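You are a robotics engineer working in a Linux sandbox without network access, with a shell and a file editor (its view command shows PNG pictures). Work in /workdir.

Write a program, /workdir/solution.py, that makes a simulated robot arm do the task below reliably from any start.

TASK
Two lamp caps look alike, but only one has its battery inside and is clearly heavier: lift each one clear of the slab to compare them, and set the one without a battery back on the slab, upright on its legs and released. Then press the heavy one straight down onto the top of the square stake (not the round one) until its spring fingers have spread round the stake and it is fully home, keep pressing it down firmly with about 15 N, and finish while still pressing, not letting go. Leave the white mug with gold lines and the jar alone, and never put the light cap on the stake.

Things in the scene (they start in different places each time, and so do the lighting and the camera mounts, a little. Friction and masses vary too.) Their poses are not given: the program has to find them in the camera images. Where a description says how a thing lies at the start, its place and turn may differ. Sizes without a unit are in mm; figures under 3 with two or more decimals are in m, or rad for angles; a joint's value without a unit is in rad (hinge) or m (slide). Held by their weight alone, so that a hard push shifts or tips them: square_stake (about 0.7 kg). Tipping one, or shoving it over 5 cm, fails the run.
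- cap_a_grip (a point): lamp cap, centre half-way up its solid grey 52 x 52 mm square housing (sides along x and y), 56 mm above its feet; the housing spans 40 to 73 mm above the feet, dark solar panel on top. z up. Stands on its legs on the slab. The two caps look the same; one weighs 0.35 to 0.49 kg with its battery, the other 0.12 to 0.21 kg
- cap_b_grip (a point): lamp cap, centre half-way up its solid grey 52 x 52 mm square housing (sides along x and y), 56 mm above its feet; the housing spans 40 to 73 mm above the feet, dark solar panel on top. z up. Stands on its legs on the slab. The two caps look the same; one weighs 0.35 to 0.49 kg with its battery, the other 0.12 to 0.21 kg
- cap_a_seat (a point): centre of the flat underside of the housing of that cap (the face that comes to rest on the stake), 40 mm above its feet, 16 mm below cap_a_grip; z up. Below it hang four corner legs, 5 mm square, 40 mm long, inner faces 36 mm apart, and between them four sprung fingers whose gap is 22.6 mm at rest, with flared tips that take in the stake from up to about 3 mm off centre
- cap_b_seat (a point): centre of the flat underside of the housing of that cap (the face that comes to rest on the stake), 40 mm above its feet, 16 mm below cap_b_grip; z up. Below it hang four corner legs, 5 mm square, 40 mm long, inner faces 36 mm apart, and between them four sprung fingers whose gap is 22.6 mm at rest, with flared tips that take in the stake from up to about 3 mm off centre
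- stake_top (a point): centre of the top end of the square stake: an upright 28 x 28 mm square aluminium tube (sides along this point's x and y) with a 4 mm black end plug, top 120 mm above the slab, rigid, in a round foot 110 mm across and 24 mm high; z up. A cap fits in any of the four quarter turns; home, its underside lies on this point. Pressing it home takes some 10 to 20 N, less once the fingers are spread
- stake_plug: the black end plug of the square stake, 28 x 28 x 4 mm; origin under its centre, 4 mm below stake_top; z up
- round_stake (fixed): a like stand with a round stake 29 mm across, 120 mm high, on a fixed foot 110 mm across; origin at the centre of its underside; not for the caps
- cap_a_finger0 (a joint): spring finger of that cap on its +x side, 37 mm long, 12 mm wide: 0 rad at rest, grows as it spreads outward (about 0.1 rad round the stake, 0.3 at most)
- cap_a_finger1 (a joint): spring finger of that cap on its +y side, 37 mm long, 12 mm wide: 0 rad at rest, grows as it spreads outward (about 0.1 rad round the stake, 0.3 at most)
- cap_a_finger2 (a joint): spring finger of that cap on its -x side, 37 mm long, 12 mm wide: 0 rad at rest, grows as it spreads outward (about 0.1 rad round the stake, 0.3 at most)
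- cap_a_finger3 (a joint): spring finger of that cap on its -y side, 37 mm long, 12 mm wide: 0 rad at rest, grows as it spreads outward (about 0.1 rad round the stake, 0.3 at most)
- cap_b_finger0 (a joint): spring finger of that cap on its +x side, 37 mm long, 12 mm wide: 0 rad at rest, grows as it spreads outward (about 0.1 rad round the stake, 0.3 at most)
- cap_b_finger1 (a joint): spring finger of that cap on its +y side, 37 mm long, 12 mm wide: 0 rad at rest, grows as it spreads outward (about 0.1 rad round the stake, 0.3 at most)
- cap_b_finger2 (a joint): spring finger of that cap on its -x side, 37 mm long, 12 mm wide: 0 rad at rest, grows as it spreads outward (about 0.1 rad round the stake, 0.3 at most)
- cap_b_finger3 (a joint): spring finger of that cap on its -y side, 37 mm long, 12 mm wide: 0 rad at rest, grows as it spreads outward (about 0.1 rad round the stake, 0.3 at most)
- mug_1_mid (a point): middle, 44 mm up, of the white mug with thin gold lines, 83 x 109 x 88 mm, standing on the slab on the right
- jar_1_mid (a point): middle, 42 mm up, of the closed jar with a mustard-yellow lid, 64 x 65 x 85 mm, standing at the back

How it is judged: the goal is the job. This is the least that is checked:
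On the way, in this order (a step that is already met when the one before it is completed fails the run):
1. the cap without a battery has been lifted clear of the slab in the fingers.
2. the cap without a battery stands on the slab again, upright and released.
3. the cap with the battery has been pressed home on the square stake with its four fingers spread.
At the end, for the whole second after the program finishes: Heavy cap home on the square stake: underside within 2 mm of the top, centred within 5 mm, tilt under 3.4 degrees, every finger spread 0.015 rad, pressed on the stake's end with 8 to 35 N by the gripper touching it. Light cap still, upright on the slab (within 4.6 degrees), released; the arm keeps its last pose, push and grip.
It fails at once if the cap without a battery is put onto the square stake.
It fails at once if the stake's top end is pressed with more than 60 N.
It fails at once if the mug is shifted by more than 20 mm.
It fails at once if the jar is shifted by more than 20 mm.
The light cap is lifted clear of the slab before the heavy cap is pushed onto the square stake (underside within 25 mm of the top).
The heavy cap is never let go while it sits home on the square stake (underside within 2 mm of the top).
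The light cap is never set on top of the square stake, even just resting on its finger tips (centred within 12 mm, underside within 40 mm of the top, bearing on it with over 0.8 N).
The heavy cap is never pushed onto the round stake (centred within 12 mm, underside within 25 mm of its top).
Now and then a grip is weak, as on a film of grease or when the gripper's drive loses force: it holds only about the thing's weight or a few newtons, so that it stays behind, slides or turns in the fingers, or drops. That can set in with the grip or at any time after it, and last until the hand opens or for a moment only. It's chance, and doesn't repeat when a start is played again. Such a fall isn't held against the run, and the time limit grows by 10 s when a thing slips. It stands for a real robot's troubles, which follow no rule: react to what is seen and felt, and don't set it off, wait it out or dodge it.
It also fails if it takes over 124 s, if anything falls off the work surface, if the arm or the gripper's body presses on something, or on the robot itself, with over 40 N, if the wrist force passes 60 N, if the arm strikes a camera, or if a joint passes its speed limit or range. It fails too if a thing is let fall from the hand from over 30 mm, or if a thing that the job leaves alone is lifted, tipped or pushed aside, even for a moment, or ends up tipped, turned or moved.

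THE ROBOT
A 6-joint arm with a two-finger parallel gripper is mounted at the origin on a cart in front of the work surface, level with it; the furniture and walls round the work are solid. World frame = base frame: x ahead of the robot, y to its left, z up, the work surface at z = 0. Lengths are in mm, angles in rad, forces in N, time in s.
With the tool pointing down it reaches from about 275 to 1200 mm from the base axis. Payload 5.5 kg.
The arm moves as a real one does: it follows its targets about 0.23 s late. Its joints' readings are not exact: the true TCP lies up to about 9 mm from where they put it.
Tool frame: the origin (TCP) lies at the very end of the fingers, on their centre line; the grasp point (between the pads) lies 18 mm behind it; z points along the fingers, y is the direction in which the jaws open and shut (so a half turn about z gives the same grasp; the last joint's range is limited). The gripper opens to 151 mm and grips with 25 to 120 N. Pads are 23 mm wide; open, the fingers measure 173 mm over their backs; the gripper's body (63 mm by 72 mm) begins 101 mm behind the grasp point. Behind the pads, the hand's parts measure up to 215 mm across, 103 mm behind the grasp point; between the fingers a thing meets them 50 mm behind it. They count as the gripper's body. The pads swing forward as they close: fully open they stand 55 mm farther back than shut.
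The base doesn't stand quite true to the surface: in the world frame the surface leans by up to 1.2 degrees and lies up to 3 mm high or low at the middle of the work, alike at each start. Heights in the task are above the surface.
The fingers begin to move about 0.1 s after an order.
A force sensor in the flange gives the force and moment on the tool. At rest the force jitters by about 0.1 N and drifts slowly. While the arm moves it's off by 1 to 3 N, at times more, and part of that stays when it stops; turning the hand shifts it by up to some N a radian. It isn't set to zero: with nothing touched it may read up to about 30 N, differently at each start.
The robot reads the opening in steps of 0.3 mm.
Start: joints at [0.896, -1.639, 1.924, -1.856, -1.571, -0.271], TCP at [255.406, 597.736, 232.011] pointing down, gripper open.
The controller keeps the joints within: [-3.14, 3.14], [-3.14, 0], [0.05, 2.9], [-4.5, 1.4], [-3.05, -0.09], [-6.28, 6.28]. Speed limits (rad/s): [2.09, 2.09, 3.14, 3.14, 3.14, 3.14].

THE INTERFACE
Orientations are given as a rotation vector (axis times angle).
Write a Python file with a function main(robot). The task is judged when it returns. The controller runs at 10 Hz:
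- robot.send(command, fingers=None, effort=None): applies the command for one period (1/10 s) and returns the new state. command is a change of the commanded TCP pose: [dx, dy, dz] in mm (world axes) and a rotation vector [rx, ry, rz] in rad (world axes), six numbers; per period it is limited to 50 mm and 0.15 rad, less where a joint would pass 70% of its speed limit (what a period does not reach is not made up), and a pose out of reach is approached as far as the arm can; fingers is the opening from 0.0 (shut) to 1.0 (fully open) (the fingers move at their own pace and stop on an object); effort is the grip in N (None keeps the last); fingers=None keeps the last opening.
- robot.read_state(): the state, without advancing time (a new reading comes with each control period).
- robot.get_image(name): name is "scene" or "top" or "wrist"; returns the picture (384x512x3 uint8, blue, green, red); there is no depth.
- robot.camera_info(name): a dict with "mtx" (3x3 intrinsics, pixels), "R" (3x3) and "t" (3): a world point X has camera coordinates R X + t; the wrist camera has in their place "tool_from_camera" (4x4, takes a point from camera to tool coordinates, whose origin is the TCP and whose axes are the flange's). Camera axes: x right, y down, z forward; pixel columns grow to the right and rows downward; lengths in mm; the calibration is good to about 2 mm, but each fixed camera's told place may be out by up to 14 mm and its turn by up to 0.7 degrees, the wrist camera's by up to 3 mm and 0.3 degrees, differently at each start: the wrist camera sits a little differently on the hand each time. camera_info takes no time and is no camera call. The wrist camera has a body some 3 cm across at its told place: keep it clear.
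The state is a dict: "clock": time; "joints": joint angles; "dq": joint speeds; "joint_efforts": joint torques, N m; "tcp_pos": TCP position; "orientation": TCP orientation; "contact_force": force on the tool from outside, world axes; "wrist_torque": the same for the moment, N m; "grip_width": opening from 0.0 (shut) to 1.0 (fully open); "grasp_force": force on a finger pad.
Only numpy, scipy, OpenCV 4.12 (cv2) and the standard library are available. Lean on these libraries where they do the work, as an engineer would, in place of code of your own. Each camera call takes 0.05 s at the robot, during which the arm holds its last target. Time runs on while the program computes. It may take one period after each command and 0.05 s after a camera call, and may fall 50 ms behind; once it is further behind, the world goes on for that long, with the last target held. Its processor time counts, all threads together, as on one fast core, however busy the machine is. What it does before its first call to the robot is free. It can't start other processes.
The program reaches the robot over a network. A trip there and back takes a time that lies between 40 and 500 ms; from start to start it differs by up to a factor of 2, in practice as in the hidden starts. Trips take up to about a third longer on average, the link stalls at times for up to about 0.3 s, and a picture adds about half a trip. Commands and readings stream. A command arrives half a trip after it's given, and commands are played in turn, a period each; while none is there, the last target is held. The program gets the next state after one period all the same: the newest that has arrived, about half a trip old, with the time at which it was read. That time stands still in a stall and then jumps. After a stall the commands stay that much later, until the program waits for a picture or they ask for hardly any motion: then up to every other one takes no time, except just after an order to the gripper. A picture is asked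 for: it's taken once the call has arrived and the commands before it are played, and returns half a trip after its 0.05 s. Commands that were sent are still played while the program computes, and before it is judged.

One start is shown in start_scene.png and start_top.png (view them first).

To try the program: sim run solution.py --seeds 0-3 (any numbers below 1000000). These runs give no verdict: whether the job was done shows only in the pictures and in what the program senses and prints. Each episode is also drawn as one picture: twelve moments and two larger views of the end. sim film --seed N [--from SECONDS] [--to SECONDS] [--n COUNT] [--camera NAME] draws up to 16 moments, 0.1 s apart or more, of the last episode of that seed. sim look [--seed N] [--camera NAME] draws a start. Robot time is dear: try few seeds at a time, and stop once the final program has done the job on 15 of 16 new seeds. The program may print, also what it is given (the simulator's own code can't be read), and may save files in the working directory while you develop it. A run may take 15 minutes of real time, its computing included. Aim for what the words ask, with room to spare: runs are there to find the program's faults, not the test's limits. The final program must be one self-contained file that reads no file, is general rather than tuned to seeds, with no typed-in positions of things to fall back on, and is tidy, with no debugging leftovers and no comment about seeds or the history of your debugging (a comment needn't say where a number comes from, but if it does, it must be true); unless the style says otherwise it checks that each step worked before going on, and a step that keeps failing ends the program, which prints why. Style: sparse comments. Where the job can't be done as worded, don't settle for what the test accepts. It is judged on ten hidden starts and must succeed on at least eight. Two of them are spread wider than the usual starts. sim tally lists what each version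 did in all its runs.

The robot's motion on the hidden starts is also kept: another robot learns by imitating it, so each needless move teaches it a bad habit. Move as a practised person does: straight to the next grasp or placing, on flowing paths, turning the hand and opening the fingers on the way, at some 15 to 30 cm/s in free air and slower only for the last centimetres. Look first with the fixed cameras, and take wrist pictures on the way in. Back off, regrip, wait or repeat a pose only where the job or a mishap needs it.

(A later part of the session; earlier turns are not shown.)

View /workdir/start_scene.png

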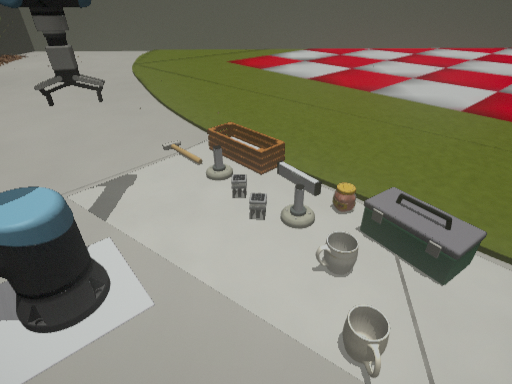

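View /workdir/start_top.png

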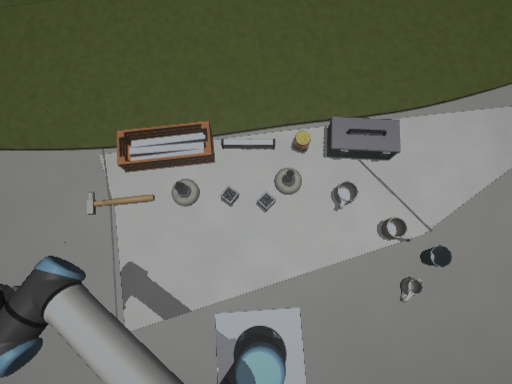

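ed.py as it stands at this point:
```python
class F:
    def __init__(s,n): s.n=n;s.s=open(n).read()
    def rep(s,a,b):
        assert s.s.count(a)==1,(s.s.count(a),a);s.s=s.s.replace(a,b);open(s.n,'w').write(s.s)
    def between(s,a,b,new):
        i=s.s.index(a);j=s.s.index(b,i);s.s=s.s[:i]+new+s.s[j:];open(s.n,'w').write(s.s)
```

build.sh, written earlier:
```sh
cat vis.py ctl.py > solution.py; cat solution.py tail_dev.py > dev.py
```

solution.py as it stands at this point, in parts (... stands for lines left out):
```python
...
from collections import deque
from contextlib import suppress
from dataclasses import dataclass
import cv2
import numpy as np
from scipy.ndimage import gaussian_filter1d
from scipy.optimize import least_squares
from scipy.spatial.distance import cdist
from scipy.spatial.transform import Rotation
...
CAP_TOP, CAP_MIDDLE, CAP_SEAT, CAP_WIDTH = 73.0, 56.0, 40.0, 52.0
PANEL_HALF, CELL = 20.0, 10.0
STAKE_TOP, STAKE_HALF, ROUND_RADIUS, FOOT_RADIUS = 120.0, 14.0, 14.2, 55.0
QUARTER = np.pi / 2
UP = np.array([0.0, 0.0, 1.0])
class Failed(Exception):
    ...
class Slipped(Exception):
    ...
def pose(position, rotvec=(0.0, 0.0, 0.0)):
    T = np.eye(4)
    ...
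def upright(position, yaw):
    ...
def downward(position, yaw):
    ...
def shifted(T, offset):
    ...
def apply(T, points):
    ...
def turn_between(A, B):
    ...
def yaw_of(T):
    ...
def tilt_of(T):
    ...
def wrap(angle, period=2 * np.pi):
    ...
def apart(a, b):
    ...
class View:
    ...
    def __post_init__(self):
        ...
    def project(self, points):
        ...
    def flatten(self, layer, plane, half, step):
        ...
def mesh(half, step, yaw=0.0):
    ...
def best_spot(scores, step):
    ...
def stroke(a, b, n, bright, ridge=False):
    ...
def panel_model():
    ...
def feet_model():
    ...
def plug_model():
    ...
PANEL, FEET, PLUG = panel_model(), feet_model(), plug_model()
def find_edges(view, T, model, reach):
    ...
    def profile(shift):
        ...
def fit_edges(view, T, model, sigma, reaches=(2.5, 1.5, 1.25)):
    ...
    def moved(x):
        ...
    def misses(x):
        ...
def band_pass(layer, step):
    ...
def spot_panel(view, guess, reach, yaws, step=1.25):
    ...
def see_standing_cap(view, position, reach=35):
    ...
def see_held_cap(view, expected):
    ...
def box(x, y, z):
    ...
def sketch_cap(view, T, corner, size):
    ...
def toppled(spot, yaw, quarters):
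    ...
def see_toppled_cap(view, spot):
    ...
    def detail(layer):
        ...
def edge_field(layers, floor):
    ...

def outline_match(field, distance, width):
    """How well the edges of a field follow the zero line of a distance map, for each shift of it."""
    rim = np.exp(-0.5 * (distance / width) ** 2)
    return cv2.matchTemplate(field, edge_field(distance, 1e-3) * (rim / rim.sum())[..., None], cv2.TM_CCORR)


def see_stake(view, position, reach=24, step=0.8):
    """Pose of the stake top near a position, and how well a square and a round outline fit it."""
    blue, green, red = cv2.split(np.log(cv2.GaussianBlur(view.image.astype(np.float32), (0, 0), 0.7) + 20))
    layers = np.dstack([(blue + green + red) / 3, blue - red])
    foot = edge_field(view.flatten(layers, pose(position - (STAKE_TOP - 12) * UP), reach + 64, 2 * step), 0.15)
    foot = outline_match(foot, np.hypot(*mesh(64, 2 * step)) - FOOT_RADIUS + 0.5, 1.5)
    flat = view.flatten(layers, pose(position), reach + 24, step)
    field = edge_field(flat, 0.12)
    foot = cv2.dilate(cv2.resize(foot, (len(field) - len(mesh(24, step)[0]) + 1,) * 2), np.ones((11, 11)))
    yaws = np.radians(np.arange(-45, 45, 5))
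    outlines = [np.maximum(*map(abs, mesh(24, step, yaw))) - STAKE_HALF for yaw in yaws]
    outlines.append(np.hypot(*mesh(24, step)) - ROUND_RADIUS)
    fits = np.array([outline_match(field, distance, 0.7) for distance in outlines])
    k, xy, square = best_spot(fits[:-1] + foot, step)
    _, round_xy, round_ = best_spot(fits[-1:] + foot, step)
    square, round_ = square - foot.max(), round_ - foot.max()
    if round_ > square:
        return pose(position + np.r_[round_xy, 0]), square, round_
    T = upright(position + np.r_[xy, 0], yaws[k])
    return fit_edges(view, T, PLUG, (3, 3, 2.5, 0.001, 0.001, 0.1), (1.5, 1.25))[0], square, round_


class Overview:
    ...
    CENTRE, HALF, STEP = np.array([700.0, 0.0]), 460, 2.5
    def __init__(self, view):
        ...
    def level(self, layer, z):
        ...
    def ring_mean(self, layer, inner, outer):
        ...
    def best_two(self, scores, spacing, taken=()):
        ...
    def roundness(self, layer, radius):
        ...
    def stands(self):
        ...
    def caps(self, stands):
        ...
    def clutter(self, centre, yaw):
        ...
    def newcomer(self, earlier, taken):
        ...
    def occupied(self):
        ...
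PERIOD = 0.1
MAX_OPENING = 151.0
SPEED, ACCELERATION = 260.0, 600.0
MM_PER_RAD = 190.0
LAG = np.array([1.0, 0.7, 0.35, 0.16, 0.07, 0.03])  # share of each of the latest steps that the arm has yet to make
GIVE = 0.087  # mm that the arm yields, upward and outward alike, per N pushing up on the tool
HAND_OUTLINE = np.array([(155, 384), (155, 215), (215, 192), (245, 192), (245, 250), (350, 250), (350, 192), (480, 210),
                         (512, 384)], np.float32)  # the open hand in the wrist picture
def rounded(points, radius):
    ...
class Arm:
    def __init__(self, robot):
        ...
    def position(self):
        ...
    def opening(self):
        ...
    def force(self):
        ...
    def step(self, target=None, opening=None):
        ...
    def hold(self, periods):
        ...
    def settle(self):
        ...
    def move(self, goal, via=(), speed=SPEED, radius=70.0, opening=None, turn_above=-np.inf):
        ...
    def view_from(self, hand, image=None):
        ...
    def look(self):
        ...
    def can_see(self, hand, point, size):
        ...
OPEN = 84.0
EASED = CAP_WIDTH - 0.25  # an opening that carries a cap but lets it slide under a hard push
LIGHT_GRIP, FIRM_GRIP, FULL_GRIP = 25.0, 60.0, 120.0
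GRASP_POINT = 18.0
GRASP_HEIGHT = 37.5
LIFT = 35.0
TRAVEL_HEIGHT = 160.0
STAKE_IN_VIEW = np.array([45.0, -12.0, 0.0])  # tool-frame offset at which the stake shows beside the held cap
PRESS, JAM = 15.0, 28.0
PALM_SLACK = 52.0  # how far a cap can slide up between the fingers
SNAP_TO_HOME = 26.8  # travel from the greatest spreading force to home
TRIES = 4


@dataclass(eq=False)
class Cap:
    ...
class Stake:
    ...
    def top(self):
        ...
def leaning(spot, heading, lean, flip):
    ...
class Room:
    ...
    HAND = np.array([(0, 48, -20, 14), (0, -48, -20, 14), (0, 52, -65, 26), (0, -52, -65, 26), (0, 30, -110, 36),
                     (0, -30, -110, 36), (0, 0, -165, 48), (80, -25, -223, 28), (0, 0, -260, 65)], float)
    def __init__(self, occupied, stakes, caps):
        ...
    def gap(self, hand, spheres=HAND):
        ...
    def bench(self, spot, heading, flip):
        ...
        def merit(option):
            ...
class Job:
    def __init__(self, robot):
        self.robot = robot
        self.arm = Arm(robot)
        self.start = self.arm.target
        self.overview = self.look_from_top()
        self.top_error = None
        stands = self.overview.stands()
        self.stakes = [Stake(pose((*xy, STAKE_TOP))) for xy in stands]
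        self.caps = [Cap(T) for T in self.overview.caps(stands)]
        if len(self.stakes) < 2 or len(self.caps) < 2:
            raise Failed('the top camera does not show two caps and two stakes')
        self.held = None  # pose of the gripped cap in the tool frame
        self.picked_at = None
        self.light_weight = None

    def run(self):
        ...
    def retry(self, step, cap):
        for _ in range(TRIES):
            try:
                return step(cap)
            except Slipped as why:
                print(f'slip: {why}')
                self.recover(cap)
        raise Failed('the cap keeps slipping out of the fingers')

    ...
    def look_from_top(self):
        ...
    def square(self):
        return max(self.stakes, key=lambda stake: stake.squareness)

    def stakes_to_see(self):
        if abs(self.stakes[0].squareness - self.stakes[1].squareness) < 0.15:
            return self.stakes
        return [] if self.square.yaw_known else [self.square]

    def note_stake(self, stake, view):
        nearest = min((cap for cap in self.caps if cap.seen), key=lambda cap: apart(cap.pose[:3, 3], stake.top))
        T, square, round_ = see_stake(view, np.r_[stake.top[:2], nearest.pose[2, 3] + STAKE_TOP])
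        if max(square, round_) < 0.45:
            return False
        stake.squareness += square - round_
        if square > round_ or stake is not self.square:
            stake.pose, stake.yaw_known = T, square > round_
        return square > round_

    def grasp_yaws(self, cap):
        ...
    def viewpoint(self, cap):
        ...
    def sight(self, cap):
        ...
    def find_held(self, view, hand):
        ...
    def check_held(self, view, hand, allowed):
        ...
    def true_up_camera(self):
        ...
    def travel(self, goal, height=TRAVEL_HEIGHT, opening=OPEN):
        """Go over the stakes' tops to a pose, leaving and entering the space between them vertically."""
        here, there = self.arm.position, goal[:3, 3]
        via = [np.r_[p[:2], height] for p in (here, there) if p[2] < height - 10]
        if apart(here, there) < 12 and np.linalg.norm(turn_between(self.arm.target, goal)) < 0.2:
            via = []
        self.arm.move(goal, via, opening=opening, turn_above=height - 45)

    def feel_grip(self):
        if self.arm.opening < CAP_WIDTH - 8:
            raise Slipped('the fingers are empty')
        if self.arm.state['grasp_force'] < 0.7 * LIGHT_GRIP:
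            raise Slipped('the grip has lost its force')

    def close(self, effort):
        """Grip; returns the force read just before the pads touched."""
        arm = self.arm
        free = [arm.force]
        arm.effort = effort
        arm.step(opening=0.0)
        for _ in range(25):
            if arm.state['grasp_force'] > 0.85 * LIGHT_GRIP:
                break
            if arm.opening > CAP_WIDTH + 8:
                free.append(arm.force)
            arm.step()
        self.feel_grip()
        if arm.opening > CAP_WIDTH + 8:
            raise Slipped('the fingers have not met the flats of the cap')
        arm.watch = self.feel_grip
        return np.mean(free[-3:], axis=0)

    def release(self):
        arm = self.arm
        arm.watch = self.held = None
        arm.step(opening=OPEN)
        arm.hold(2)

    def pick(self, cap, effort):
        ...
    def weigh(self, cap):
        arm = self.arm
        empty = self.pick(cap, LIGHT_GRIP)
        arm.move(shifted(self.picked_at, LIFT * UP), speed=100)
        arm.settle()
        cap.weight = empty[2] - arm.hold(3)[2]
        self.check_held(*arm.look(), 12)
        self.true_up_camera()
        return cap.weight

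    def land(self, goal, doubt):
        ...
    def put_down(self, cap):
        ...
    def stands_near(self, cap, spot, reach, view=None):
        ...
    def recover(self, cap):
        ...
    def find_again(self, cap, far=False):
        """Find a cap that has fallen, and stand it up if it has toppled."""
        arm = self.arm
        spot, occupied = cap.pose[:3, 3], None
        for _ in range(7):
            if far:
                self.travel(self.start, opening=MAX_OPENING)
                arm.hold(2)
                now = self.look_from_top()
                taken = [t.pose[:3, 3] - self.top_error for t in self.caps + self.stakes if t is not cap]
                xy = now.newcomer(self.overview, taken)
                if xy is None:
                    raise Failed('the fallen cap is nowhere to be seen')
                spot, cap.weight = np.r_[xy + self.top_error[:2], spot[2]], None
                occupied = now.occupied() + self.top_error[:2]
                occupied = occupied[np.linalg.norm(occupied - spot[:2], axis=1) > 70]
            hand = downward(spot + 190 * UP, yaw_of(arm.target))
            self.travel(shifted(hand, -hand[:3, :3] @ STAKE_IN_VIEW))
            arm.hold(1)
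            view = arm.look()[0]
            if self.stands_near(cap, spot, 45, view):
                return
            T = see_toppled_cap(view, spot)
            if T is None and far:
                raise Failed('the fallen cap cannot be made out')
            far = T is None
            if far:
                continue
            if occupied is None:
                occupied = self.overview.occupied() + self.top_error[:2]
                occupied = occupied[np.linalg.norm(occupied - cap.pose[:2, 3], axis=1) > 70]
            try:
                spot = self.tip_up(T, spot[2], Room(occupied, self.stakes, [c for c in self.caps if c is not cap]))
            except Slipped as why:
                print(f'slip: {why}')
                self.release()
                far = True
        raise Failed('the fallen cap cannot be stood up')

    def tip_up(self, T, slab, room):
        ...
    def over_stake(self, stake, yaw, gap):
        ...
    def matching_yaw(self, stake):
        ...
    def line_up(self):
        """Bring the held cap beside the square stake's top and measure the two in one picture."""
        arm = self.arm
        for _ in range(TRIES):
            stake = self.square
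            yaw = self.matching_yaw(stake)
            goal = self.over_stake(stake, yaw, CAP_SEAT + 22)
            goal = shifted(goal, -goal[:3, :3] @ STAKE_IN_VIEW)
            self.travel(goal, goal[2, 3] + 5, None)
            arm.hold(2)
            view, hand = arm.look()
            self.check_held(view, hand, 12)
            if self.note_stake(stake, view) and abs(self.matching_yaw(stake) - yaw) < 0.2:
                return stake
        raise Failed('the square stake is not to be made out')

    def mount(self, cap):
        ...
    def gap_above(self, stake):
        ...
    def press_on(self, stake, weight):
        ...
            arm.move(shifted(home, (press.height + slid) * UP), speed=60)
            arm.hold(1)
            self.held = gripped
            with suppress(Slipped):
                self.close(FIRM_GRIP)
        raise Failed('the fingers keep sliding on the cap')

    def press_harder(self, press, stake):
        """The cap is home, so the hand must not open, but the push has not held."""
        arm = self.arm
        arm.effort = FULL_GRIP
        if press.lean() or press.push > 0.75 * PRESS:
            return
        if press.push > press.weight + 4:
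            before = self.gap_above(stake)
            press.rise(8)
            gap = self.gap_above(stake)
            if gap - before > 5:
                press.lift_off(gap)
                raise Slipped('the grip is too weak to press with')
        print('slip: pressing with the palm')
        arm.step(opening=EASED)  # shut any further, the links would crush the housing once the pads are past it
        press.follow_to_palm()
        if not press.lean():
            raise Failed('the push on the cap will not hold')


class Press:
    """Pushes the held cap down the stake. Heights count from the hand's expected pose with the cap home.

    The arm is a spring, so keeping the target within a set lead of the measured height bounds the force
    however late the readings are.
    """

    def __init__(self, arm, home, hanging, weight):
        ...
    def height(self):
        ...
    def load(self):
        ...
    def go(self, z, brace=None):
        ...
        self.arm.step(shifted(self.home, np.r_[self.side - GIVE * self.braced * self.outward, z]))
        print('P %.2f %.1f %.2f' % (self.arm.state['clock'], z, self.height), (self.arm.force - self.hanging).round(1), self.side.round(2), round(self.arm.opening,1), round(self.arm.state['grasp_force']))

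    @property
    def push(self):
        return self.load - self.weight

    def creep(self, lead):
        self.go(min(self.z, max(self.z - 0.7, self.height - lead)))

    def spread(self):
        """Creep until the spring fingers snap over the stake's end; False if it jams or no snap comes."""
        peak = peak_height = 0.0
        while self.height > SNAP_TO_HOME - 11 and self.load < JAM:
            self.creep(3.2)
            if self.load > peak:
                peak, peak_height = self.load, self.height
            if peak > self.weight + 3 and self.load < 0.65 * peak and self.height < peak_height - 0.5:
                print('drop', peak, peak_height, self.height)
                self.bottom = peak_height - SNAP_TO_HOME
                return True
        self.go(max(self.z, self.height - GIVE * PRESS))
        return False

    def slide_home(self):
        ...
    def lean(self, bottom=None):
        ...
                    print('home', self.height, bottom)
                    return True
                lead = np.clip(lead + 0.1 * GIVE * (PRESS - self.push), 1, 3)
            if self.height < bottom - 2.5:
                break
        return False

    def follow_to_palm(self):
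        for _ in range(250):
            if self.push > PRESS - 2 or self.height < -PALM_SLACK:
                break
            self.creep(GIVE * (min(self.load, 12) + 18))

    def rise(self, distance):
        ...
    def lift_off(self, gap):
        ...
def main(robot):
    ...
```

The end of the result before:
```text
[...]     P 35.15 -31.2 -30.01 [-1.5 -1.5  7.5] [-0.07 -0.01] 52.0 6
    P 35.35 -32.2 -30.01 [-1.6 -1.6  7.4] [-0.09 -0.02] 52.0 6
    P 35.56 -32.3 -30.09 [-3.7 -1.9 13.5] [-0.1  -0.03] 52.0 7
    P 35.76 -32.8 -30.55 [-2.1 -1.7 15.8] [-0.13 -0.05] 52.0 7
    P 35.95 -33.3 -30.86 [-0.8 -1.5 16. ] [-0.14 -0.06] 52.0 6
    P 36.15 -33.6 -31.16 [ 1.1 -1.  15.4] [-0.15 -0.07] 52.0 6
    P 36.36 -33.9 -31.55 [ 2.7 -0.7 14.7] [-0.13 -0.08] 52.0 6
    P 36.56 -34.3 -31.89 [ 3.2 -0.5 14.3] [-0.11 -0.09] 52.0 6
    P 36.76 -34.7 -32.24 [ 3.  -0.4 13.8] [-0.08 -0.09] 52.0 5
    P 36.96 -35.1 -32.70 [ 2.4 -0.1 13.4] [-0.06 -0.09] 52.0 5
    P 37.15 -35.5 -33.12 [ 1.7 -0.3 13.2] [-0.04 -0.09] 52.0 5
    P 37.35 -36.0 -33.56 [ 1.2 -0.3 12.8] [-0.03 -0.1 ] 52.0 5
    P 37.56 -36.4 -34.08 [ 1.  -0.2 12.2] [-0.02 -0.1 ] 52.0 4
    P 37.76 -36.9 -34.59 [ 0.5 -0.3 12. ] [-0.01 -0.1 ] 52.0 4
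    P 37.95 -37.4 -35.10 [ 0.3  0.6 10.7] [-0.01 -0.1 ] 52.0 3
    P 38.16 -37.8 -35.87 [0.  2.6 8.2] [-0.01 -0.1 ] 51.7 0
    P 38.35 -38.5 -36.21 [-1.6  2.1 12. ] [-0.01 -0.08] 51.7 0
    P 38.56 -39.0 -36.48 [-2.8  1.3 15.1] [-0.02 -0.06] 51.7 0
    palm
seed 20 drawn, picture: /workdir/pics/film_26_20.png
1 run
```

```bash
cd /workdir; python3 - <<'E'
from ed import F
import re
c=F('ctl.py')
c.between("    def press_harder","class Press",'''    def press_harder(self, press, stake):
        """The cap is home, so the hand must not open, but the push has not held."""
        print('slip: the push does not hold; gripping harder')
        self.arm.effort = FULL_GRIP
        if press.lean() or press.push > 0.75 * PRESS:
            return
        before = self.gap_above(stake)
        press.rise(8)
        gap = self.gap_above(stake)
        if gap - before > 5:
            press.lift_off(gap)
            raise Slipped('the grip is too weak to press with')
        if not press.lean():
            raise Failed(f'the cap is home, but the grip is too weak to press with more than {press.push:.0f} N')


''')
c.between("    def follow_to_palm","    def rise","")
c.between("PALM_SLACK","SNAP_TO","")
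c.between("    def creep(","    def spread","")
c.rep("            self.creep(3.2)\n","            self.go(min(self.z, max(self.z - 0.7, self.height - 3.2)))\n")
c.rep("self.check_held(*arm.look(), 12)","self.check_held(*arm.look(), 5)")
c.between("        for _ in range(25):\n            if arm.state['grasp","        self.feel_grip()",'''        touching = 0
        for _ in range(25):
            if arm.opening > CAP_WIDTH + 8:
                free.append(arm.force)
            else:
                touching += 1
            if arm.state['grasp_force'] > 0.85 * LIGHT_GRIP or touching > 6:
                break
            arm.step()
''')
c.rep("def note_stake(self, stake, view):","def note_stake(self, stake, view, reach=24):")
c.rep("nearest.pose[2, 3] + STAKE_TOP])","nearest.pose[2, 3] + STAKE_TOP], reach)")
c.rep("        for _ in range(TRIES):\n            stake = self.square\n","        missed = False\n        for _ in range(TRIES):\n            stake = self.square\n")
c.rep("@ STAKE_IN_VIEW)\n            self.travel(goal, goal","@ STAKE_IN_VIEW * (1.5 if missed else 1))\n            self.travel(goal, goal")
c.rep("""            if self.note_stake(stake, view) and abs(self.matching_yaw(stake) - yaw) < 0.2:
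""","""            missed = not self.note_stake(stake, view, 40 if missed else 24)
            if not missed and stake is self.square and abs(self.matching_yaw(stake) - yaw) < 0.2:
""")
c.s=re.sub(r"\n *print\('(P |drop|home)[^\n]*","",c.s);open('ctl.py','w').write(c.s)
v=F('vis.py');v.s=re.sub(r"\n *print\([^\n]*","",v.s);v.rep("position, reach=24, step=0.8","position, reach, step=0.8")
open('tail_dev.py','a').write('''
_lean = Press.lean
def lean(self, bottom=None):
    ok = _lean(self, bottom); print('lean', ok, 'push %.1f height %.1f bottom' % (self.push, self.height), bottom, 'side', (self.arm.force - self.hanging)[:2]); return ok
Press.lean = lean
''')
E
sh build.sh; cat solution.py
```

```text
"""Weigh two lamp caps, put the light one back and press the heavy one onto the square stake.

Lengths are in mm, angles in rad, forces in N. A pose is a 4x4 matrix; a cap's origin lies between its feet.
"""
from collections import deque
from contextlib import suppress
from dataclasses import dataclass

import cv2
import numpy as np
from scipy.ndimage import gaussian_filter1d
from scipy.optimize import least_squares
from scipy.spatial.distance import cdist
from scipy.spatial.transform import Rotation

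cv2.setNumThreads(1)

CAP_TOP, CAP_MIDDLE, CAP_SEAT, CAP_WIDTH = 73.0, 56.0, 40.0, 52.0
PANEL_HALF, CELL = 20.0, 10.0
STAKE_TOP, STAKE_HALF, ROUND_RADIUS, FOOT_RADIUS = 120.0, 14.0, 14.2, 55.0
QUARTER = np.pi / 2
UP = np.array([0.0, 0.0, 1.0])


class Failed(Exception):
    """A step could not be done."""


class Slipped(Exception):
    """The cap is no longer firmly in the fingers."""


# ---------------------------------------------------------------- geometry

def pose(position, rotvec=(0.0, 0.0, 0.0)):
    T = np.eye(4)
    T[:3, :3] = Rotation.from_rotvec(rotvec).as_matrix()
    T[:3, 3] = position
    return T


def upright(position, yaw):
    return pose(position, yaw * UP)


def downward(position, yaw):
    return upright(position, yaw) @ pose((0, 0, 0), (np.pi, 0, 0))


def shifted(T, offset):
    return pose(offset) @ T


def apply(T, points):
    return np.asarray(points, float) @ T[:3, :3].T + T[:3, 3]


def turn_between(A, B):
    return Rotation.from_matrix(B[:3, :3] @ A[:3, :3].T).as_rotvec()


def yaw_of(T):
    return np.arctan2(T[1, 0], T[0, 0])


def tilt_of(T):
    return np.arccos(np.clip(T[2, 2], -1, 1))


def wrap(angle, period=2 * np.pi):
    return (angle + period / 2) % period - period / 2


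def apart(a, b):
    return np.linalg.norm(np.asarray(a)[:2] - np.asarray(b)[:2])


# ---------------------------------------------------------------- vision

@dataclass
class View:
    image: np.ndarray
    K: np.ndarray
    camera: np.ndarray

    def __post_init__(self):
        self.from_world = np.linalg.inv(self.camera)
        self.grey = None if self.image is None else self.image.astype(np.float32).mean(2)

    def project(self, points):
        p = apply(self.from_world, points) @ self.K.T
        return p[..., :2] / p[..., 2:]

    def flatten(self, layer, plane, half, step):
        """A layer of the picture resampled on the xy plane of a pose, `half` mm either side of its origin."""
        n = int(half / step)
        grid = np.array([[step, 0, -n * step], [0, step, -n * step], [0, 0, 1]])
        H = self.K @ (self.from_world @ plane)[:3, [0, 1, 3]] @ grid
        return cv2.warpPerspective(layer, H, (2 * n + 1,) * 2, flags=cv2.INTER_LINEAR | cv2.WARP_INVERSE_MAP,
                                   borderMode=cv2.BORDER_REPLICATE)


def mesh(half, step, yaw=0.0):
    n = int(half / step)
    x, y = np.meshgrid(*[np.arange(-n, n + 1, dtype=np.float32) * step] * 2)
    c, s = float(np.cos(yaw)), float(np.sin(yaw))
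    return c * x + s * y, c * y - s * x


def best_spot(scores, step):
    """Best entry of a stack of centred score maps: layer, (x, y) and score."""
    k, row, col = np.unravel_index(np.argmax(scores), scores.shape)
    return k, (np.array([col, row]) - scores.shape[1] // 2) * step, scores[k, row, col]


def stroke(a, b, n, bright, ridge=False):
    """Model points along a line: position, direction, side on which it is brighter, whether it is a thin bright line."""
    a, b = np.array(a, float), np.array(b, float)
    return [np.r_[p, (b - a) / np.linalg.norm(b - a), bright, ridge] for p in np.linspace(a, b, n)]


def panel_model():
    rows = []
    for k in range(4):
        side = upright((0, 0, CAP_TOP), k * QUARTER)
        out = side[:3, 0]
        for cell in (-1.5, -0.5, 0.5, 1.5):
            y0, y1 = cell * CELL - 2.2, cell * CELL + 2.2
            rows += stroke(*apply(side, [(PANEL_HALF, y0, 0), (PANEL_HALF, y1, 0)]), 3, out)
            for x in (CELL, 0.0)[:1 + (k < 2)]:
                rows += stroke(*apply(side, [(x, y0, 0), (x, y1, 0)]), 3, out, ridge=True)
    return np.array(rows)


def feet_model():
    """The ends of the two legs on a cap's +x side."""
    rows = []
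    for y in (-20.5, 20.5):
        rows += stroke((23, y - 1, 0), (23, y + 1, 0), 6, (1, 0, 0))
    return np.array(rows)


def plug_model():
    rows = []
    for k in range(4):
        side = upright((0, 0, 0), k * QUARTER)
        rows += stroke(*apply(side, [(STAKE_HALF, -11, 0), (STAKE_HALF, 11, 0)]), 14, side[:3, 0])
    return np.array(rows)


PANEL, FEET, PLUG = panel_model(), feet_model(), plug_model()


def find_edges(view, T, model, reach):
    """For each model point the nearby picture edge: its pixel, normal and strength (0 to 1)."""
    points = apply(T, model[:, :3])
    pixels = view.project(points)
    along = view.project(points + model[:, 3:6] @ T[:3, :3].T) - pixels
    bright = view.project(points + model[:, 6:9] @ T[:3, :3].T) - pixels
    normal = along[:, ::-1] * [1, -1] / np.linalg.norm(along, axis=1, keepdims=True)
    normal *= np.sign((normal * bright).sum(1, keepdims=True))
    offsets = np.arange(-reach, reach + 0.01, 0.125)

    def profile(shift):
        at = pixels[:, None] + (offsets + shift)[:, None] * normal[:, None]
        return cv2.remap(view.grey, at.astype(np.float32), None, cv2.INTER_CUBIC, borderMode=cv2.BORDER_REPLICATE)

    response = np.where(model[:, 9:] > 0, profile(0) - (profile(-1.5) + profile(1.5)) / 2, profile(0.8) - profile(-0.8))
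    peak = np.argmax(response * (1 - 0.5 * (offsets / reach) ** 2), axis=1)
    for _ in range(6):
        around = np.clip(peak[:, None] + [0, -1, 1], 0, len(offsets) - 1)
        peak = around[np.arange(len(peak)), np.take_along_axis(response, around, 1).argmax(1)]
    strength = np.clip(response[np.arange(len(peak)), peak] / 12, 0, 1) * (abs(offsets[peak]) < reach)
    return pixels + offsets[peak, None] * normal, normal, strength


def fit_edges(view, T, model, sigma, reaches=(2.5, 1.5, 1.25)):
    """Pose near T (within `sigma`, in its own axes) that lays the model on the picture, and the share that agrees."""
    sigma = np.array(sigma, float)
    pivot = pose(np.median(model[:, :3], axis=0) * UP)

    def moved(x):
        return T @ pivot @ pose(x[:3] * sigma[:3], x[3:] * sigma[3:]) @ np.linalg.inv(pivot)

    def misses(x):
        return ((view.project(apply(moved(x), model[:, :3])) - pixels) * normal).sum(1)

    x = np.zeros(6)
    for reach in reaches:
        pixels, normal, strength = find_edges(view, moved(x), model, reach)
        for _ in range(2):
            weight = strength / np.hypot(1, misses(x) / (0.2 * reach))
            x = least_squares(lambda x: np.r_[misses(x) * weight, 0.5 * x], x, max_nfev=2, x_scale=10).x
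    return moved(x), np.mean((abs(misses(x)) < 0.6) & (strength > 0.3))


def band_pass(layer, step):
    return np.tanh(4 * (cv2.GaussianBlur(layer, (0, 0), 0.8 / step) - cv2.GaussianBlur(layer, (0, 0), 2.5 / step)))


def spot_panel(view, guess, reach, yaws, step=1.25):
    """Coarse pose of a cap whose panel lies about in the same plane as that of `guess`, and the match."""
    flat = band_pass(view.flatten(np.log(view.grey + 8), guess @ pose(CAP_TOP * UP), reach + 24, step), step)
    scores = []
    for yaw in yaws:
        x, y = map(abs, mesh(24, step, yaw))
        line = np.minimum(np.minimum(x, abs(x - CELL)), np.minimum(y, abs(y - CELL)))
        look = np.maximum(np.clip(1 - line / 1.5, 0, 1), np.clip(np.maximum(x, y) - PANEL_HALF + 0.5, 0, 1))
        scores.append(cv2.matchTemplate(flat, band_pass(look, step), cv2.TM_CCOEFF_NORMED))
    k, xy, score = best_spot(np.array(scores), step)
    return guess @ upright((*xy, 0), yaws[k]), score


def see_standing_cap(view, position, reach=35):
    """Pose of an upright cap near a position, or None."""
    T, score = spot_panel(view, pose(position), reach, np.radians(np.arange(-45, 45, 6)))
    T, share = fit_edges(view, T, PANEL, (5, 5, 10, 0.004, 0.004, 0.1))
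    return T if score > 0.4 and share > 0.55 else None


def see_held_cap(view, expected):
    """Pose of the cap in the fingers, which may have slid along its axis, or None."""
    for slide in (0, -11, 11, -22, 22, -33, 33):
        T, score = spot_panel(view, expected @ pose(slide * UP), 10, np.radians(np.arange(-8, 9, 4)))
        if score > 0.35:
            T, _ = fit_edges(view, T, PANEL, (3, 3, 6, 0.004, 0.03, 0.1))
            T, share = fit_edges(view, T, np.vstack([PANEL, FEET]), (3, 3, 5, 0.004, 0.05, 0.1), (2.5, 1.5))
            if share > 0.55:
                return T
    return None


def box(x, y, z):
    return np.array([(a, b, c) for a in x for b in y for c in z], float)


def sketch_cap(view, T, corner, size):
    """Log-brightness drawing of a cap, as it would appear in a square of the picture."""
    thin = [(apply(upright((0, 0, 0), k * QUARTER), part), -1.5) for k in range(4)
            for part in (box((18, 23), (18, 23), (0, CAP_SEAT)), box((11.3, 14.5), (-6, 6), (3, CAP_SEAT)))]
    housing = [(box((-26, 26), (-26, 26), (CAP_SEAT, CAP_TOP)), -0.4)]
    eye = apply(np.linalg.inv(T), view.camera[:3, 3])[2]
    parts = housing + thin if eye < CAP_SEAT else thin + housing
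    if eye > CAP_TOP:
        parts.append((box((-PANEL_HALF, PANEL_HALF), (-PANEL_HALF, PANEL_HALF), (CAP_TOP,)), -1.1))
    canvas = np.zeros((3 * size, 3 * size), np.float32)
    for corners, shade in parts:
        pixels = np.round((view.project(apply(T, corners)) - corner) * 3 + 1).astype(np.int32)
        cv2.fillConvexPoly(canvas, cv2.convexHull(pixels), shade)
    return cv2.resize(canvas, (size, size), interpolation=cv2.INTER_AREA)


def toppled(spot, yaw, quarters):
    """Pose of a cap with its housing over a spot, tipped by one or two quarter turns toward the direction `yaw`."""
    rest = CAP_WIDTH / 2 if quarters == 1 else CAP_TOP - CAP_MIDDLE
    return upright(spot + rest * UP, yaw) @ pose((0, 0, 0), (0, quarters * QUARTER, 0)) @ pose(-CAP_MIDDLE * UP)


def see_toppled_cap(view, spot):
    """Pose of a cap lying on its side or on its top near a spot on the slab, or None."""
    def detail(layer):
        return cv2.GaussianBlur(layer, (0, 0), 1.0) - cv2.GaussianBlur(layer, (0, 0), 5.0)

    picture, size = detail(np.log(view.grey + 10)), 111
    options = [(1, yaw) for yaw in np.radians(np.arange(0, 360, 8))] + [(2, yaw) for yaw in np.radians(np.arange(0, 90, 8))]
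    for reach in (40, 6):
        centre = np.round(view.project(spot + 30 * UP))
        window = cv2.getRectSubPix(picture, (size + 2 * reach,) * 2, tuple(centre))
        sketches = [detail(sketch_cap(view, toppled(spot, yaw, quarters), centre - size // 2, size))
                    for quarters, yaw in options]
        k, shift, score = best_spot(np.array([cv2.matchTemplate(window, s, cv2.TM_CCOEFF_NORMED) for s in sketches]), 1)
        ray = view.camera[:3, :3] @ np.linalg.solve(view.K, np.r_[view.project(spot + 30 * UP) + shift, 1])
        spot = view.camera[:3, 3] + ray * (spot[2] + 30 - view.camera[2, 3]) / ray[2] - 30 * UP
        quarters, yaw = options[k]
        options = [(quarters, yaw + turn) for turn in np.radians(np.arange(-10, 11, 2))]
    return toppled(spot, yaw, quarters) if score > 0.42 else None


def edge_field(layers, floor):
    """Edge direction (as a doubled angle, so that it is blind to which side is darker) times edge strength."""
    gx, gy = (np.atleast_3d(cv2.Sobel(layers, -1, *order)) for order in ((1, 0), (0, 1)))
    total = (gx * gx + gy * gy).sum(2) + floor ** 2
    return np.dstack([(gx * gx - gy * gy).sum(2) / total, (2 * gx * gy).sum(2) / total])


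def outline_match(field, distance, width):
    """How well the edges of a field follow the zero line of a distance map, for each shift of it."""
    rim = np.exp(-0.5 * (distance / width) ** 2)
    return cv2.matchTemplate(field, edge_field(distance, 1e-3) * (rim / rim.sum())[..., None], cv2.TM_CCORR)


def see_stake(view, position, reach, step=0.8):
    """Pose of the stake top near a position, and how well a square and a round outline fit it."""
    blue, green, red = cv2.split(np.log(cv2.GaussianBlur(view.image.astype(np.float32), (0, 0), 0.7) + 20))
    layers = np.dstack([(blue + green + red) / 3, blue - red])
    foot = edge_field(view.flatten(layers, pose(position - (STAKE_TOP - 12) * UP), reach + 64, 2 * step), 0.15)
    foot = outline_match(foot, np.hypot(*mesh(64, 2 * step)) - FOOT_RADIUS + 0.5, 1.5)
    flat = view.flatten(layers, pose(position), reach + 24, step)
    field = edge_field(flat, 0.12)
    foot = cv2.dilate(cv2.resize(foot, (len(field) - len(mesh(24, step)[0]) + 1,) * 2), np.ones((11, 11)))
    yaws = np.radians(np.arange(-45, 45, 5))
    outlines = [np.maximum(*map(abs, mesh(24, step, yaw))) - STAKE_HALF for yaw in yaws]
    outlines.append(np.hypot(*mesh(24, step)) - ROUND_RADIUS)
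    fits = np.array([outline_match(field, distance, 0.7) for distance in outlines])
    k, xy, square = best_spot(fits[:-1] + foot, step)
    _, round_xy, round_ = best_spot(fits[-1:] + foot, step)
    square, round_ = square - foot.max(), round_ - foot.max()
    if round_ > square:
        return pose(position + np.r_[round_xy, 0]), square, round_
    T = upright(position + np.r_[xy, 0], yaws[k])
    return fit_edges(view, T, PLUG, (3, 3, 2.5, 0.001, 0.001, 0.1), (1.5, 1.25))[0], square, round_


class Overview:
    """The work area in the top camera's picture."""
    CENTRE, HALF, STEP = np.array([700.0, 0.0]), 460, 2.5

    def __init__(self, view):
        self.view = view
        colour = view.image.astype(np.float32)
        self.shade = np.log(view.grey + 10)
        saturation = np.ptp(colour, axis=2) / (colour.max(2) + 15)
        self.tint = np.clip(5 * saturation - 1, 0, 1) * (colour.argmax(2) > 0).astype(np.float32)
        self.speckle = np.minimum(abs(self.shade - cv2.medianBlur(self.shade, 3)) / 0.12, 1)

    def level(self, layer, z):
        return self.view.flatten(layer, pose((*self.CENTRE, z)), self.HALF, self.STEP)

    def ring_mean(self, layer, inner, outer):
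        r = np.hypot(*mesh(outer, self.STEP))
        ring = ((r >= inner) & (r <= outer)).astype(np.float32)
        return cv2.filter2D(layer, -1, ring / ring.sum())

    def best_two(self, scores, spacing, taken=()):
        x, y = mesh(self.HALF, self.STEP)
        found = []
        for _ in range(2):
            for p in [*taken, *(f[1] for f in found)]:
                scores = np.where(np.hypot(x + self.CENTRE[0] - p[0], y + self.CENTRE[1] - p[1]) < spacing, -9, scores)
            k, xy, score = best_spot(scores, self.STEP)
            found.append((k, self.CENTRE + xy, score))
        return found

    def roundness(self, layer, radius):
        distance = np.hypot(*mesh(radius + 8, self.STEP)) - radius
        field = cv2.copyMakeBorder(edge_field(layer, 0.06), *[len(distance) // 2] * 4, cv2.BORDER_CONSTANT)
        return outline_match(field, distance, 2.0)

    def stands(self):
        """Round, smooth, colourless feet with a dark collar and a dark plug above."""
< truncated lines 351-764 >
...(2)

    def pick(self, cap, effort):
        """Grip a standing cap; returns the force on the empty hand there."""
        arm = self.arm
        if cap.seen:
            yaw = min(self.grasp_yaws(cap))[1]
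        else:
            self.sight(cap)
            yaw = yaw_of(arm.target) + wrap(yaw_of(cap.pose) - yaw_of(arm.target), QUARTER)
        self.picked_at = downward(cap.pose[:3, 3] + GRASP_HEIGHT * UP, yaw)
        if np.linalg.norm(self.picked_at - arm.target) > 3 or np.linalg.norm(turn_between(arm.target, self.picked_at)) > 0.05:
            self.travel(self.picked_at)
            arm.hold(2)
        else:
            self.picked_at = arm.target
        self.held = downward(GRASP_HEIGHT * UP, 0)
        return self.close(effort)

    def weigh(self, cap):
        arm = self.arm
        empty = self.pick(cap, LIGHT_GRIP)
        arm.move(shifted(self.picked_at, LIFT * UP), speed=100)
        arm.settle()
        cap.weight = empty[2] - arm.hold(3)[2]
        self.check_held(*arm.look(), 5)
        self.true_up_camera()
        return cap.weight

    def land(self, goal, doubt):
        """Lower the held cap to the hand pose `goal`, feeling for the slab over the last `doubt` mm, and let go."""
        arm = self.arm
        arm.watch = None
        if np.linalg.norm(goal[:3, 3] - arm.position) > LIFT + 15:
            self.travel(shifted(goal, 25 * UP), TRAVEL_HEIGHT + 25, None)
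        arm.move(shifted(goal, doubt * UP), opening=EASED)
        hanging = arm.force[2]
        steps = int(np.ceil(doubt / (0.5 if doubt < 4 else 0.25)))
        for _ in range(steps):
            if arm.force[2] - hanging > 5:
                break
            arm.step(shifted(arm.target, -doubt / steps * UP))
        arm.hold(max(2 - steps, 1))
        self.release()

    def put_down(self, cap):
        """Stand the cap where it was picked up, allowing for it hanging lower than it did."""
        slid = apply(self.held, box((-23, 23), (-23, 23), (0,)))[:, 2].max() - GRASP_HEIGHT
        floor = 0.0 if slid > -4 else -np.inf
        highest, lowest = max(slid + 1.5, floor), max(slid - 3.5, floor)
        self.land(shifted(self.picked_at, (0.4 + lowest) * UP), highest - lowest)
        if not self.stands_near(cap, cap.pose[:3, 3], 15):
            self.find_again(cap)

    # ---- mishaps

    def stands_near(self, cap, spot, reach, view=None):
        T = see_standing_cap(view or self.arm.look()[0], spot, reach)
        if T is None or any(apart(T[:3, 3], other.pose[:3, 3]) < 30 for other in self.caps if other is not cap):
            return False
        cap.pose = T
        return True

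    def recover(self, cap):
        """After a slip, get to where the cap stands upright in a known place and the hand is open."""
        arm = self.arm
        arm.watch = None
        if abs(arm.opening - CAP_WIDTH) < 8 and arm.state['grasp_force'] > 1:
            with suppress(Slipped):
                self.find_held(*arm.look())
            return self.put_down(cap)
        self.release()
        if apart(arm.state['tcp_pos'], self.picked_at[:3, 3]) > 60:
            return self.find_again(cap, far=True)
        if arm.position[2] < 100:
            arm.hold(3)
            if self.stands_near(cap, cap.pose[:3, 3], 20):
                return
        self.find_again(cap)

    def find_again(self, cap, far=False):
        """Find a cap that has fallen, and stand it up if it has toppled."""
        arm = self.arm
        spot, occupied = cap.pose[:3, 3], None
        for _ in range(7):
            if far:
                self.travel(self.start, opening=MAX_OPENING)
                arm.hold(2)
                now = self.look_from_top()
                taken = [t.pose[:3, 3] - self.top_error for t in self.caps + self.stakes if t is not cap]
                xy = now.newcomer(self.overview, taken)
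                if xy is None:
                    raise Failed('the fallen cap is nowhere to be seen')
                spot, cap.weight = np.r_[xy + self.top_error[:2], spot[2]], None
                occupied = now.occupied() + self.top_error[:2]
                occupied = occupied[np.linalg.norm(occupied - spot[:2], axis=1) > 70]
            hand = downward(spot + 190 * UP, yaw_of(arm.target))
            self.travel(shifted(hand, -hand[:3, :3] @ STAKE_IN_VIEW))
            arm.hold(1)
            view = arm.look()[0]
            if self.stands_near(cap, spot, 45, view):
                return
            T = see_toppled_cap(view, spot)
            if T is None and far:
                raise Failed('the fallen cap cannot be made out')
            far = T is None
            if far:
                continue
            if occupied is None:
                occupied = self.overview.occupied() + self.top_error[:2]
                occupied = occupied[np.linalg.norm(occupied - cap.pose[:2, 3], axis=1) > 70]
            try:
                spot = self.tip_up(T, spot[2], Room(occupied, self.stakes, [c for c in self.caps if c is not cap]))
            except Slipped as why:
                print(f'slip: {why}')
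                self.release()
                far = True
        raise Failed('the fallen cap cannot be stood up')

    def tip_up(self, T, slab, room):
        """Turn a toppled cap a quarter toward upright or, if the hand has no room to lean, move it to where it has.

        The hand grips leaning 45 degrees one way and puts down leaning 45 degrees the other. Returns the new spot.
        """
        arm = self.arm
        spot = np.r_[apply(T, CAP_MIDDLE * UP)[:2], slab]
        on_side = abs(T[2, 2]) < 0.5
        headings = [np.arctan2(T[1, 2], T[0, 2])] if on_side else yaw_of(T) + QUARTER * np.arange(4)
        for lean in (QUARTER / 2, 0.0):
            grips = [(heading, flip) for heading in headings for flip in (0, np.pi)]
            heading, flip = max(grips, key=lambda g: min(room.gap(leaning(spot, g[0], lean, g[1])), 25)
                                - np.linalg.norm(turn_between(arm.target, leaning(spot, g[0], lean, g[1]))))
            grip = leaning(spot, heading, lean, flip)
            if room.gap(grip) > (8 if lean else -8):
                break
        else:
            raise Failed('the fallen cap lies too close to something else to be gripped')
        bench, facing = room.bench(spot, heading, flip)
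        self.travel(grip)
        arm.hold(2)
        self.close(1.5 * LIGHT_GRIP)
        rise = CAP_MIDDLE - CAP_WIDTH / 2 if on_side and lean else 0.0
        goal = leaning(bench + (rise - 5) * UP, facing, -lean, flip)
        self.travel(shifted(goal, 25 * UP), TRAVEL_HEIGHT + 55, None)
        self.land(goal, 11.0)
        arm.hold(2)
        return bench

    # ---- the stake

    def over_stake(self, stake, yaw, gap):
        """Hand pose that has the cap's legs in line with the stake and its underside `gap` above the top."""
        hand = downward((0, 0, 0), yaw)
        tips, seat = apply(hand @ self.held, [8 * UP, CAP_SEAT * UP])
        return shifted(hand, stake.top + [-tips[0], -tips[1], gap - seat[2]])

    def matching_yaw(self, stake):
        now = yaw_of(self.arm.target)
        if not stake.yaw_known:
            return now
        return now + wrap(yaw_of(stake.pose) - yaw_of(self.arm.target @ self.held), QUARTER)

    def line_up(self):
        """Bring the held cap beside the square stake's top and measure the two in one picture."""
        arm = self.arm
        missed = False
        for _ in range(TRIES):
            stake = self.square
            yaw = self.matching_yaw(stake)
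            goal = self.over_stake(stake, yaw, CAP_SEAT + 22)
            goal = shifted(goal, -goal[:3, :3] @ STAKE_IN_VIEW * (1.5 if missed else 1))
            self.travel(goal, goal[2, 3] + 5, None)
            arm.hold(2)
            view, hand = arm.look()
            self.check_held(view, hand, 12)
            missed = not self.note_stake(stake, view, 40 if missed else 24)
            if not missed and stake is self.square and abs(self.matching_yaw(stake) - yaw) < 0.2:
                return stake
        raise Failed('the square stake is not to be made out')

    def mount(self, cap):
        arm = self.arm
        if cap.weight is None:
            self.weigh(cap)
            if cap.weight < self.light_weight + 0.8:
                self.put_down(cap)
                raise Failed('the cap found after the fall is not the heavy one')
        elif self.held is None:
            self.pick(cap, FIRM_GRIP)
        arm.effort = FIRM_GRIP
        for _ in range(TRIES):
            if self.press_on(self.line_up(), cap.weight):
                print('the heavy cap is home and held down')
                return
            print('the cap is stuck above the stake; lining up again')
        raise Failed('the cap will not go onto the stake')

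    def gap_above(self, stake):
        return apply(self.find_held(*self.arm.look()), CAP_SEAT * UP)[2] - stake.top[2]

    def press_on(self, stake, weight):
        """Press the cap home and keep pressing; False if it jams on the way."""
        arm = self.arm
        hanging = arm.force.copy()
        home = self.over_stake(stake, self.matching_yaw(stake), 0)
        arm.move(shifted(home, 41 * UP), [np.r_[home[:2, 3], arm.position[2]]], speed=120, radius=16)
        for _ in range(TRIES):
            arm.watch = None
            press, gripped = Press(arm, home, hanging, weight), self.held
            firm = press.spread() and press.slide_home()
            try:
                gap = self.gap_above(stake)
            except Slipped:
                if firm:
                    return True
                press.lift_off(0)
                raise
            if gap < 10:
                if not (firm and abs(press.push - PRESS) < 4):
                    self.press_harder(press, stake)
                return True
            slid = gripped[2, 3] - self.held[2, 3]
            if slid < 4 or tilt_of(arm.target @ self.held) > 0.06:
                press.lift_off(gap)
                return False
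            print('slip: the fingers slide on the cap while it rests on the stake')
            arm.step(opening=CAP_WIDTH + 20)
            arm.hold(1)
            arm.move(shifted(home, (press.height + slid) * UP), speed=60)
            arm.hold(1)
            self.held = gripped
            with suppress(Slipped):
                self.close(FIRM_GRIP)
        raise Failed('the fingers keep sliding on the cap')

    def press_harder(self, press, stake):
        """The cap is home, so the hand must not open, but the push has not held."""
        print('slip: the push does not hold; gripping harder')
        self.arm.effort = FULL_GRIP
        if press.lean() or press.push > 0.75 * PRESS:
            return
        before = self.gap_above(stake)
        press.rise(8)
        gap = self.gap_above(stake)
        if gap - before > 5:
            press.lift_off(gap)
            raise Slipped('the grip is too weak to press with')
        if not press.lean():
            raise Failed(f'the cap is home, but the grip is too weak to press with more than {press.push:.0f} N')


class Press:
    """Pushes the held cap down the stake. Heights count from the hand's expected pose with the cap home.

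    The arm is a spring, so keeping the target within a set lead of the measured height bounds the force
    however late the readings are.
    """

    def __init__(self, arm, home, hanging, weight):
        self.arm, self.home, self.hanging, self.weight = arm, home, hanging, weight
        self.z = arm.position[2] - home[2, 3]
        self.side = np.zeros(2)
        self.braced = 0.0
        self.bottom = None
        base = arm.state['joints'][0]
        self.outward = np.array([np.cos(base), np.sin(base)])

    @property
    def height(self):
        return self.arm.state['tcp_pos'][2] - self.home[2, 3] + GIVE * self.weight

    @property
    def load(self):
        """Force with which the stake bears the cap."""
        return self.arm.force[2] - self.hanging[2]

    def go(self, z, brace=None):
        """One step that yields to side forces and braces against the arm's outward give."""
        self.z = z
        self.braced += 0.25 * (self.load - self.braced) if brace is None else 0.6 * (brace - self.braced)
        if self.load > 1.5:
            self.side = np.clip(self.side + 0.004 * (self.arm.force - self.hanging)[:2], -3, 3)
        self.arm.step(shifted(self.home, np.r_[self.side - GIVE * self.braced * self.outward, z]))

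    @property
    def push(self):
        return self.load - self.weight

    def spread(self):
        """Creep until the spring fingers snap over the stake's end; False if it jams or no snap comes."""
        peak = peak_height = 0.0
        while self.height > SNAP_TO_HOME - 11 and self.load < JAM:
            self.go(min(self.z, max(self.z - 0.7, self.height - 3.2)))
            if self.load > peak:
                peak, peak_height = self.load, self.height
            if peak > self.weight + 3 and self.load < 0.65 * peak and self.height < peak_height - 0.5:
                self.bottom = peak_height - SNAP_TO_HOME
                return True
        self.go(max(self.z, self.height - GIVE * PRESS))
        return False

    def slide_home(self):
        for z in np.interp(-np.cos(np.linspace(0, np.pi, 10)[1:]), (-1, 1), (self.z, self.bottom + 0.5)):
            self.go(z)
        return self.lean(self.bottom)

    def lean(self, bottom=None):
        """Lean on the cap until the push is right and steady; False if the fingers slide instead."""
        bottom = self.height if bottom is None else bottom
        want = PRESS + self.weight
        lead, readings = GIVE * want, deque(maxlen=4)
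        for _ in range(50):
            if self.load > 0.6 * want:
                self.go(self.height - lead, lead / GIVE)
            else:
                z = max(self.z - 0.3, min(self.height, bottom + 0.2) - lead)
                self.go(z, max(self.load, (bottom - z) / GIVE) if self.height > bottom - 0.5 else None)
            if not readings or self.arm.state['clock'] > readings[-1][0]:
                readings.append((self.arm.state['clock'], self.push, self.height))
            if len(readings) == 4 and self.load > 0.6 * want and np.all(np.ptp(readings, axis=0)[1:] < (1.2, 0.1)):
                if abs(self.push - PRESS) < 2:
                    return True
                lead = np.clip(lead + 0.1 * GIVE * (PRESS - self.push), 1, 3)
            if self.height < bottom - 2.5:
                break
        return False

    def rise(self, distance):
        self.z, self.braced = self.height + distance, 0.0
        self.arm.move(shifted(self.home, np.r_[self.side, self.z]), speed=40)
        self.arm.hold(2)

    def lift_off(self, gap):
        """Draw the cap straight up until its feet clear the stake."""
        self.rise(CAP_SEAT + 15 - gap)


def main(robot):
    try:
        Job(robot).run()
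    except Failed as why:
        print(f'Stopped: {why}')
```

```bash
cd /workdir; python3 - <<'E'
from ed import F
c=F('ctl.py')
c.rep("        while self.height > SNAP_TO_HOME - 11 and self.load < JAM:\n","        for _ in range(150):\n            if self.height < SNAP_TO_HOME - 11 or self.load > JAM:\n                break\n")
c.rep("15.0, 28.0","15.0, 26.0")
c.rep("""        if np.linalg.norm(self.picked_at - arm.target) > 3 or np.linalg.norm(turn_between(arm.target, self.picked_at)) > 0.05:
""","""        if np.linalg.norm(self.picked_at[:3, 3] - arm.position) > 3 or abs(yaw - yaw_of(arm.target)) > 0.05:
""")
c.between("        if abs(arm.opening - CAP_WIDTH) < 8 and","        self.release()\n        if apart",'''        standing = False
        if self.holding:
            with suppress(Slipped):
                standing = self.find_held(*arm.look())[2, 3] < cap.pose[2, 3] + 3
        if self.holding and not standing:
            return self.put_down(cap)
''')
c.between("    def feel_grip","    def release",'''    @property
    def holding(self):
        return abs(self.arm.opening - CAP_WIDTH) < 8 and self.arm.state['grasp_force'] > 1

    def feel_grip(self):
        force = self.arm.state['grasp_force']
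        self.best_grip = max(self.best_grip, force)
        if not self.holding:
            raise Slipped('the fingers do not have the cap')
        if force < 0.65 * self.best_grip:
            raise Slipped('the grip has lost its force')

    def close(self, effort):
        """Grip and see that the grip is steady; returns the force read just before the pads touched."""
        arm = self.arm
        free = [arm.force]
        arm.effort = self.best_grip = effort
        arm.step(opening=0.0)
        for _ in range(25):
            if arm.opening < CAP_WIDTH + 8:
                break
            free.append(arm.force)
            arm.step()
        for _ in range(6):
            if arm.state['grasp_force'] > 0.85 * effort:
                break
            arm.step()
        arm.watch = self.feel_grip
        arm.hold(2)
        return np.mean(free[-3:], axis=0)

''')
c.rep("        self.light_weight = None\n","        self.best_grip = None\n        self.light_weight = None\n")
c.rep("""            with suppress(Slipped):
                self.close(FIRM_GRIP)
""","""            with suppress(Slipped):
                self.close(FIRM_GRIP)
""")
v=F('vis.py')
v.rep('''    options = [(1, yaw) for yaw in np.radians(np.arange(0, 360, 8))] + [(2, yaw) for yaw in np.radians(np.arange(0, 90, 8))]
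''','''    yaws = np.radians(np.arange(0, 360, 8))
    options = [(1, yaw) for yaw in yaws] + [(2, yaw) for yaw in yaws[yaws < QUARTER]]
''')
E
sh build.sh; sim run dev.py --seeds 100-107 | grep -v drawn
```

```text
seed 100: ran (27.47 s, 0.14 s of it while the program computed)
  peaks (forces smoothed over 0.04 s; joint_speed as a share of its limit): {'wrist_N': 14.97, 'joint_speed': 0.26}
  printed:
    weights: 1.7 N and 4.7 N
    lean True push 13.5 height -2.3 bottom -2.148373425678315 side [-0.601 -2.59 ]
    the heavy cap is home and held down
    key 381860
seed 101: ran (31.21 s, 0.15 s of it while the program computed)
  peaks (forces smoothed over 0.04 s; joint_speed as a share of its limit): {'wrist_N': 15.45, 'joint_speed': 0.25}
  printed:
    weights: 4.2 N and 1.5 N
    lean True push 14.7 height 2.7 bottom 2.9114642285450003 side [-2.437  0.639]
    the heavy cap is home and held down
    key 35887
seed 102: ran (30.25 s, 0.12 s of it while the program computed)
  peaks (forces smoothed over 0.04 s; joint_speed as a share of its limit): {'wrist_N': 14.07, 'joint_speed': 0.27}
  printed:
    weights: 1.6 N and 3.7 N
    lean True push 13.3 height -0.6 bottom -0.3920223163629224 side [-0.221  0.026]
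    the heavy cap is home and held down
    key 352042
seed 103: ran (34.41 s, 0.12 s of it while the program computed)
  peaks (forces smoothed over 0.04 s; joint_speed as a share of its limit): {'wrist_N': 14.12, 'joint_speed': 0.29}
  printed:
    weights: 4.0 N and 1.8 N
    lean True push 13.1 height -1.7 bottom -1.6019326266420073 side [ 0.256 -0.833]
    the heavy cap is home and held down
    key 749035
seed 104: ran (27.44 s, 0.11 s of it while the program computed)
  peaks (forces smoothed over 0.04 s; joint_speed as a share of its limit): {'wrist_N': 15.48, 'joint_speed': 0.32}
  printed:
    weights: 1.9 N and 3.7 N
    lean True push 15.2 height 0.5 bottom 0.6219274568337809 side [-3.138  0.122]
    the heavy cap is home and held down
    key 355634
seed 105: ran (25.45 s, 0.17 s of it while the program computed)
  peaks (forces smoothed over 0.04 s; joint_speed as a share of its limit): {'wrist_N': 14.98, 'joint_speed': 0.23}
  printed:
    weights: 1.7 N and 4.4 N
    lean True push 14.6 height 0.9 bottom 1.3003703975229257 side [-2.499  1.043]
    the heavy cap is home and held down
    key 687379
seed 106: ran (42.43 s, 0.15 s of it while the program computed)
  peaks (forces smoothed over 0.04 s; joint_speed as a share of its limit): {'wrist_N': 14.6, 'joint_speed': 0.28}
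  printed:
    slip: the grip has lost its force
    weights: 4.5 N and 1.6 N
    lean True push 14.4 height -0.7 bottom -0.4301434617877611 side [-1.822 -0.077]
    the heavy cap is home and held down
    key 555307
seed 107: ran (30.7 s, 0.16 s of it while the program computed)
  peaks (forces smoothed over 0.04 s; joint_speed as a share of its limit): {'wrist_N': 14.95, 'joint_speed': 0.28}
  printed:
    weights: 1.8 N and 4.5 N
    lean True push 14.1 height 1.3 bottom 1.4696471597584022 side [-0.389 -0.07 ]
    the heavy cap is home and held down
    key 801413
8 run
```

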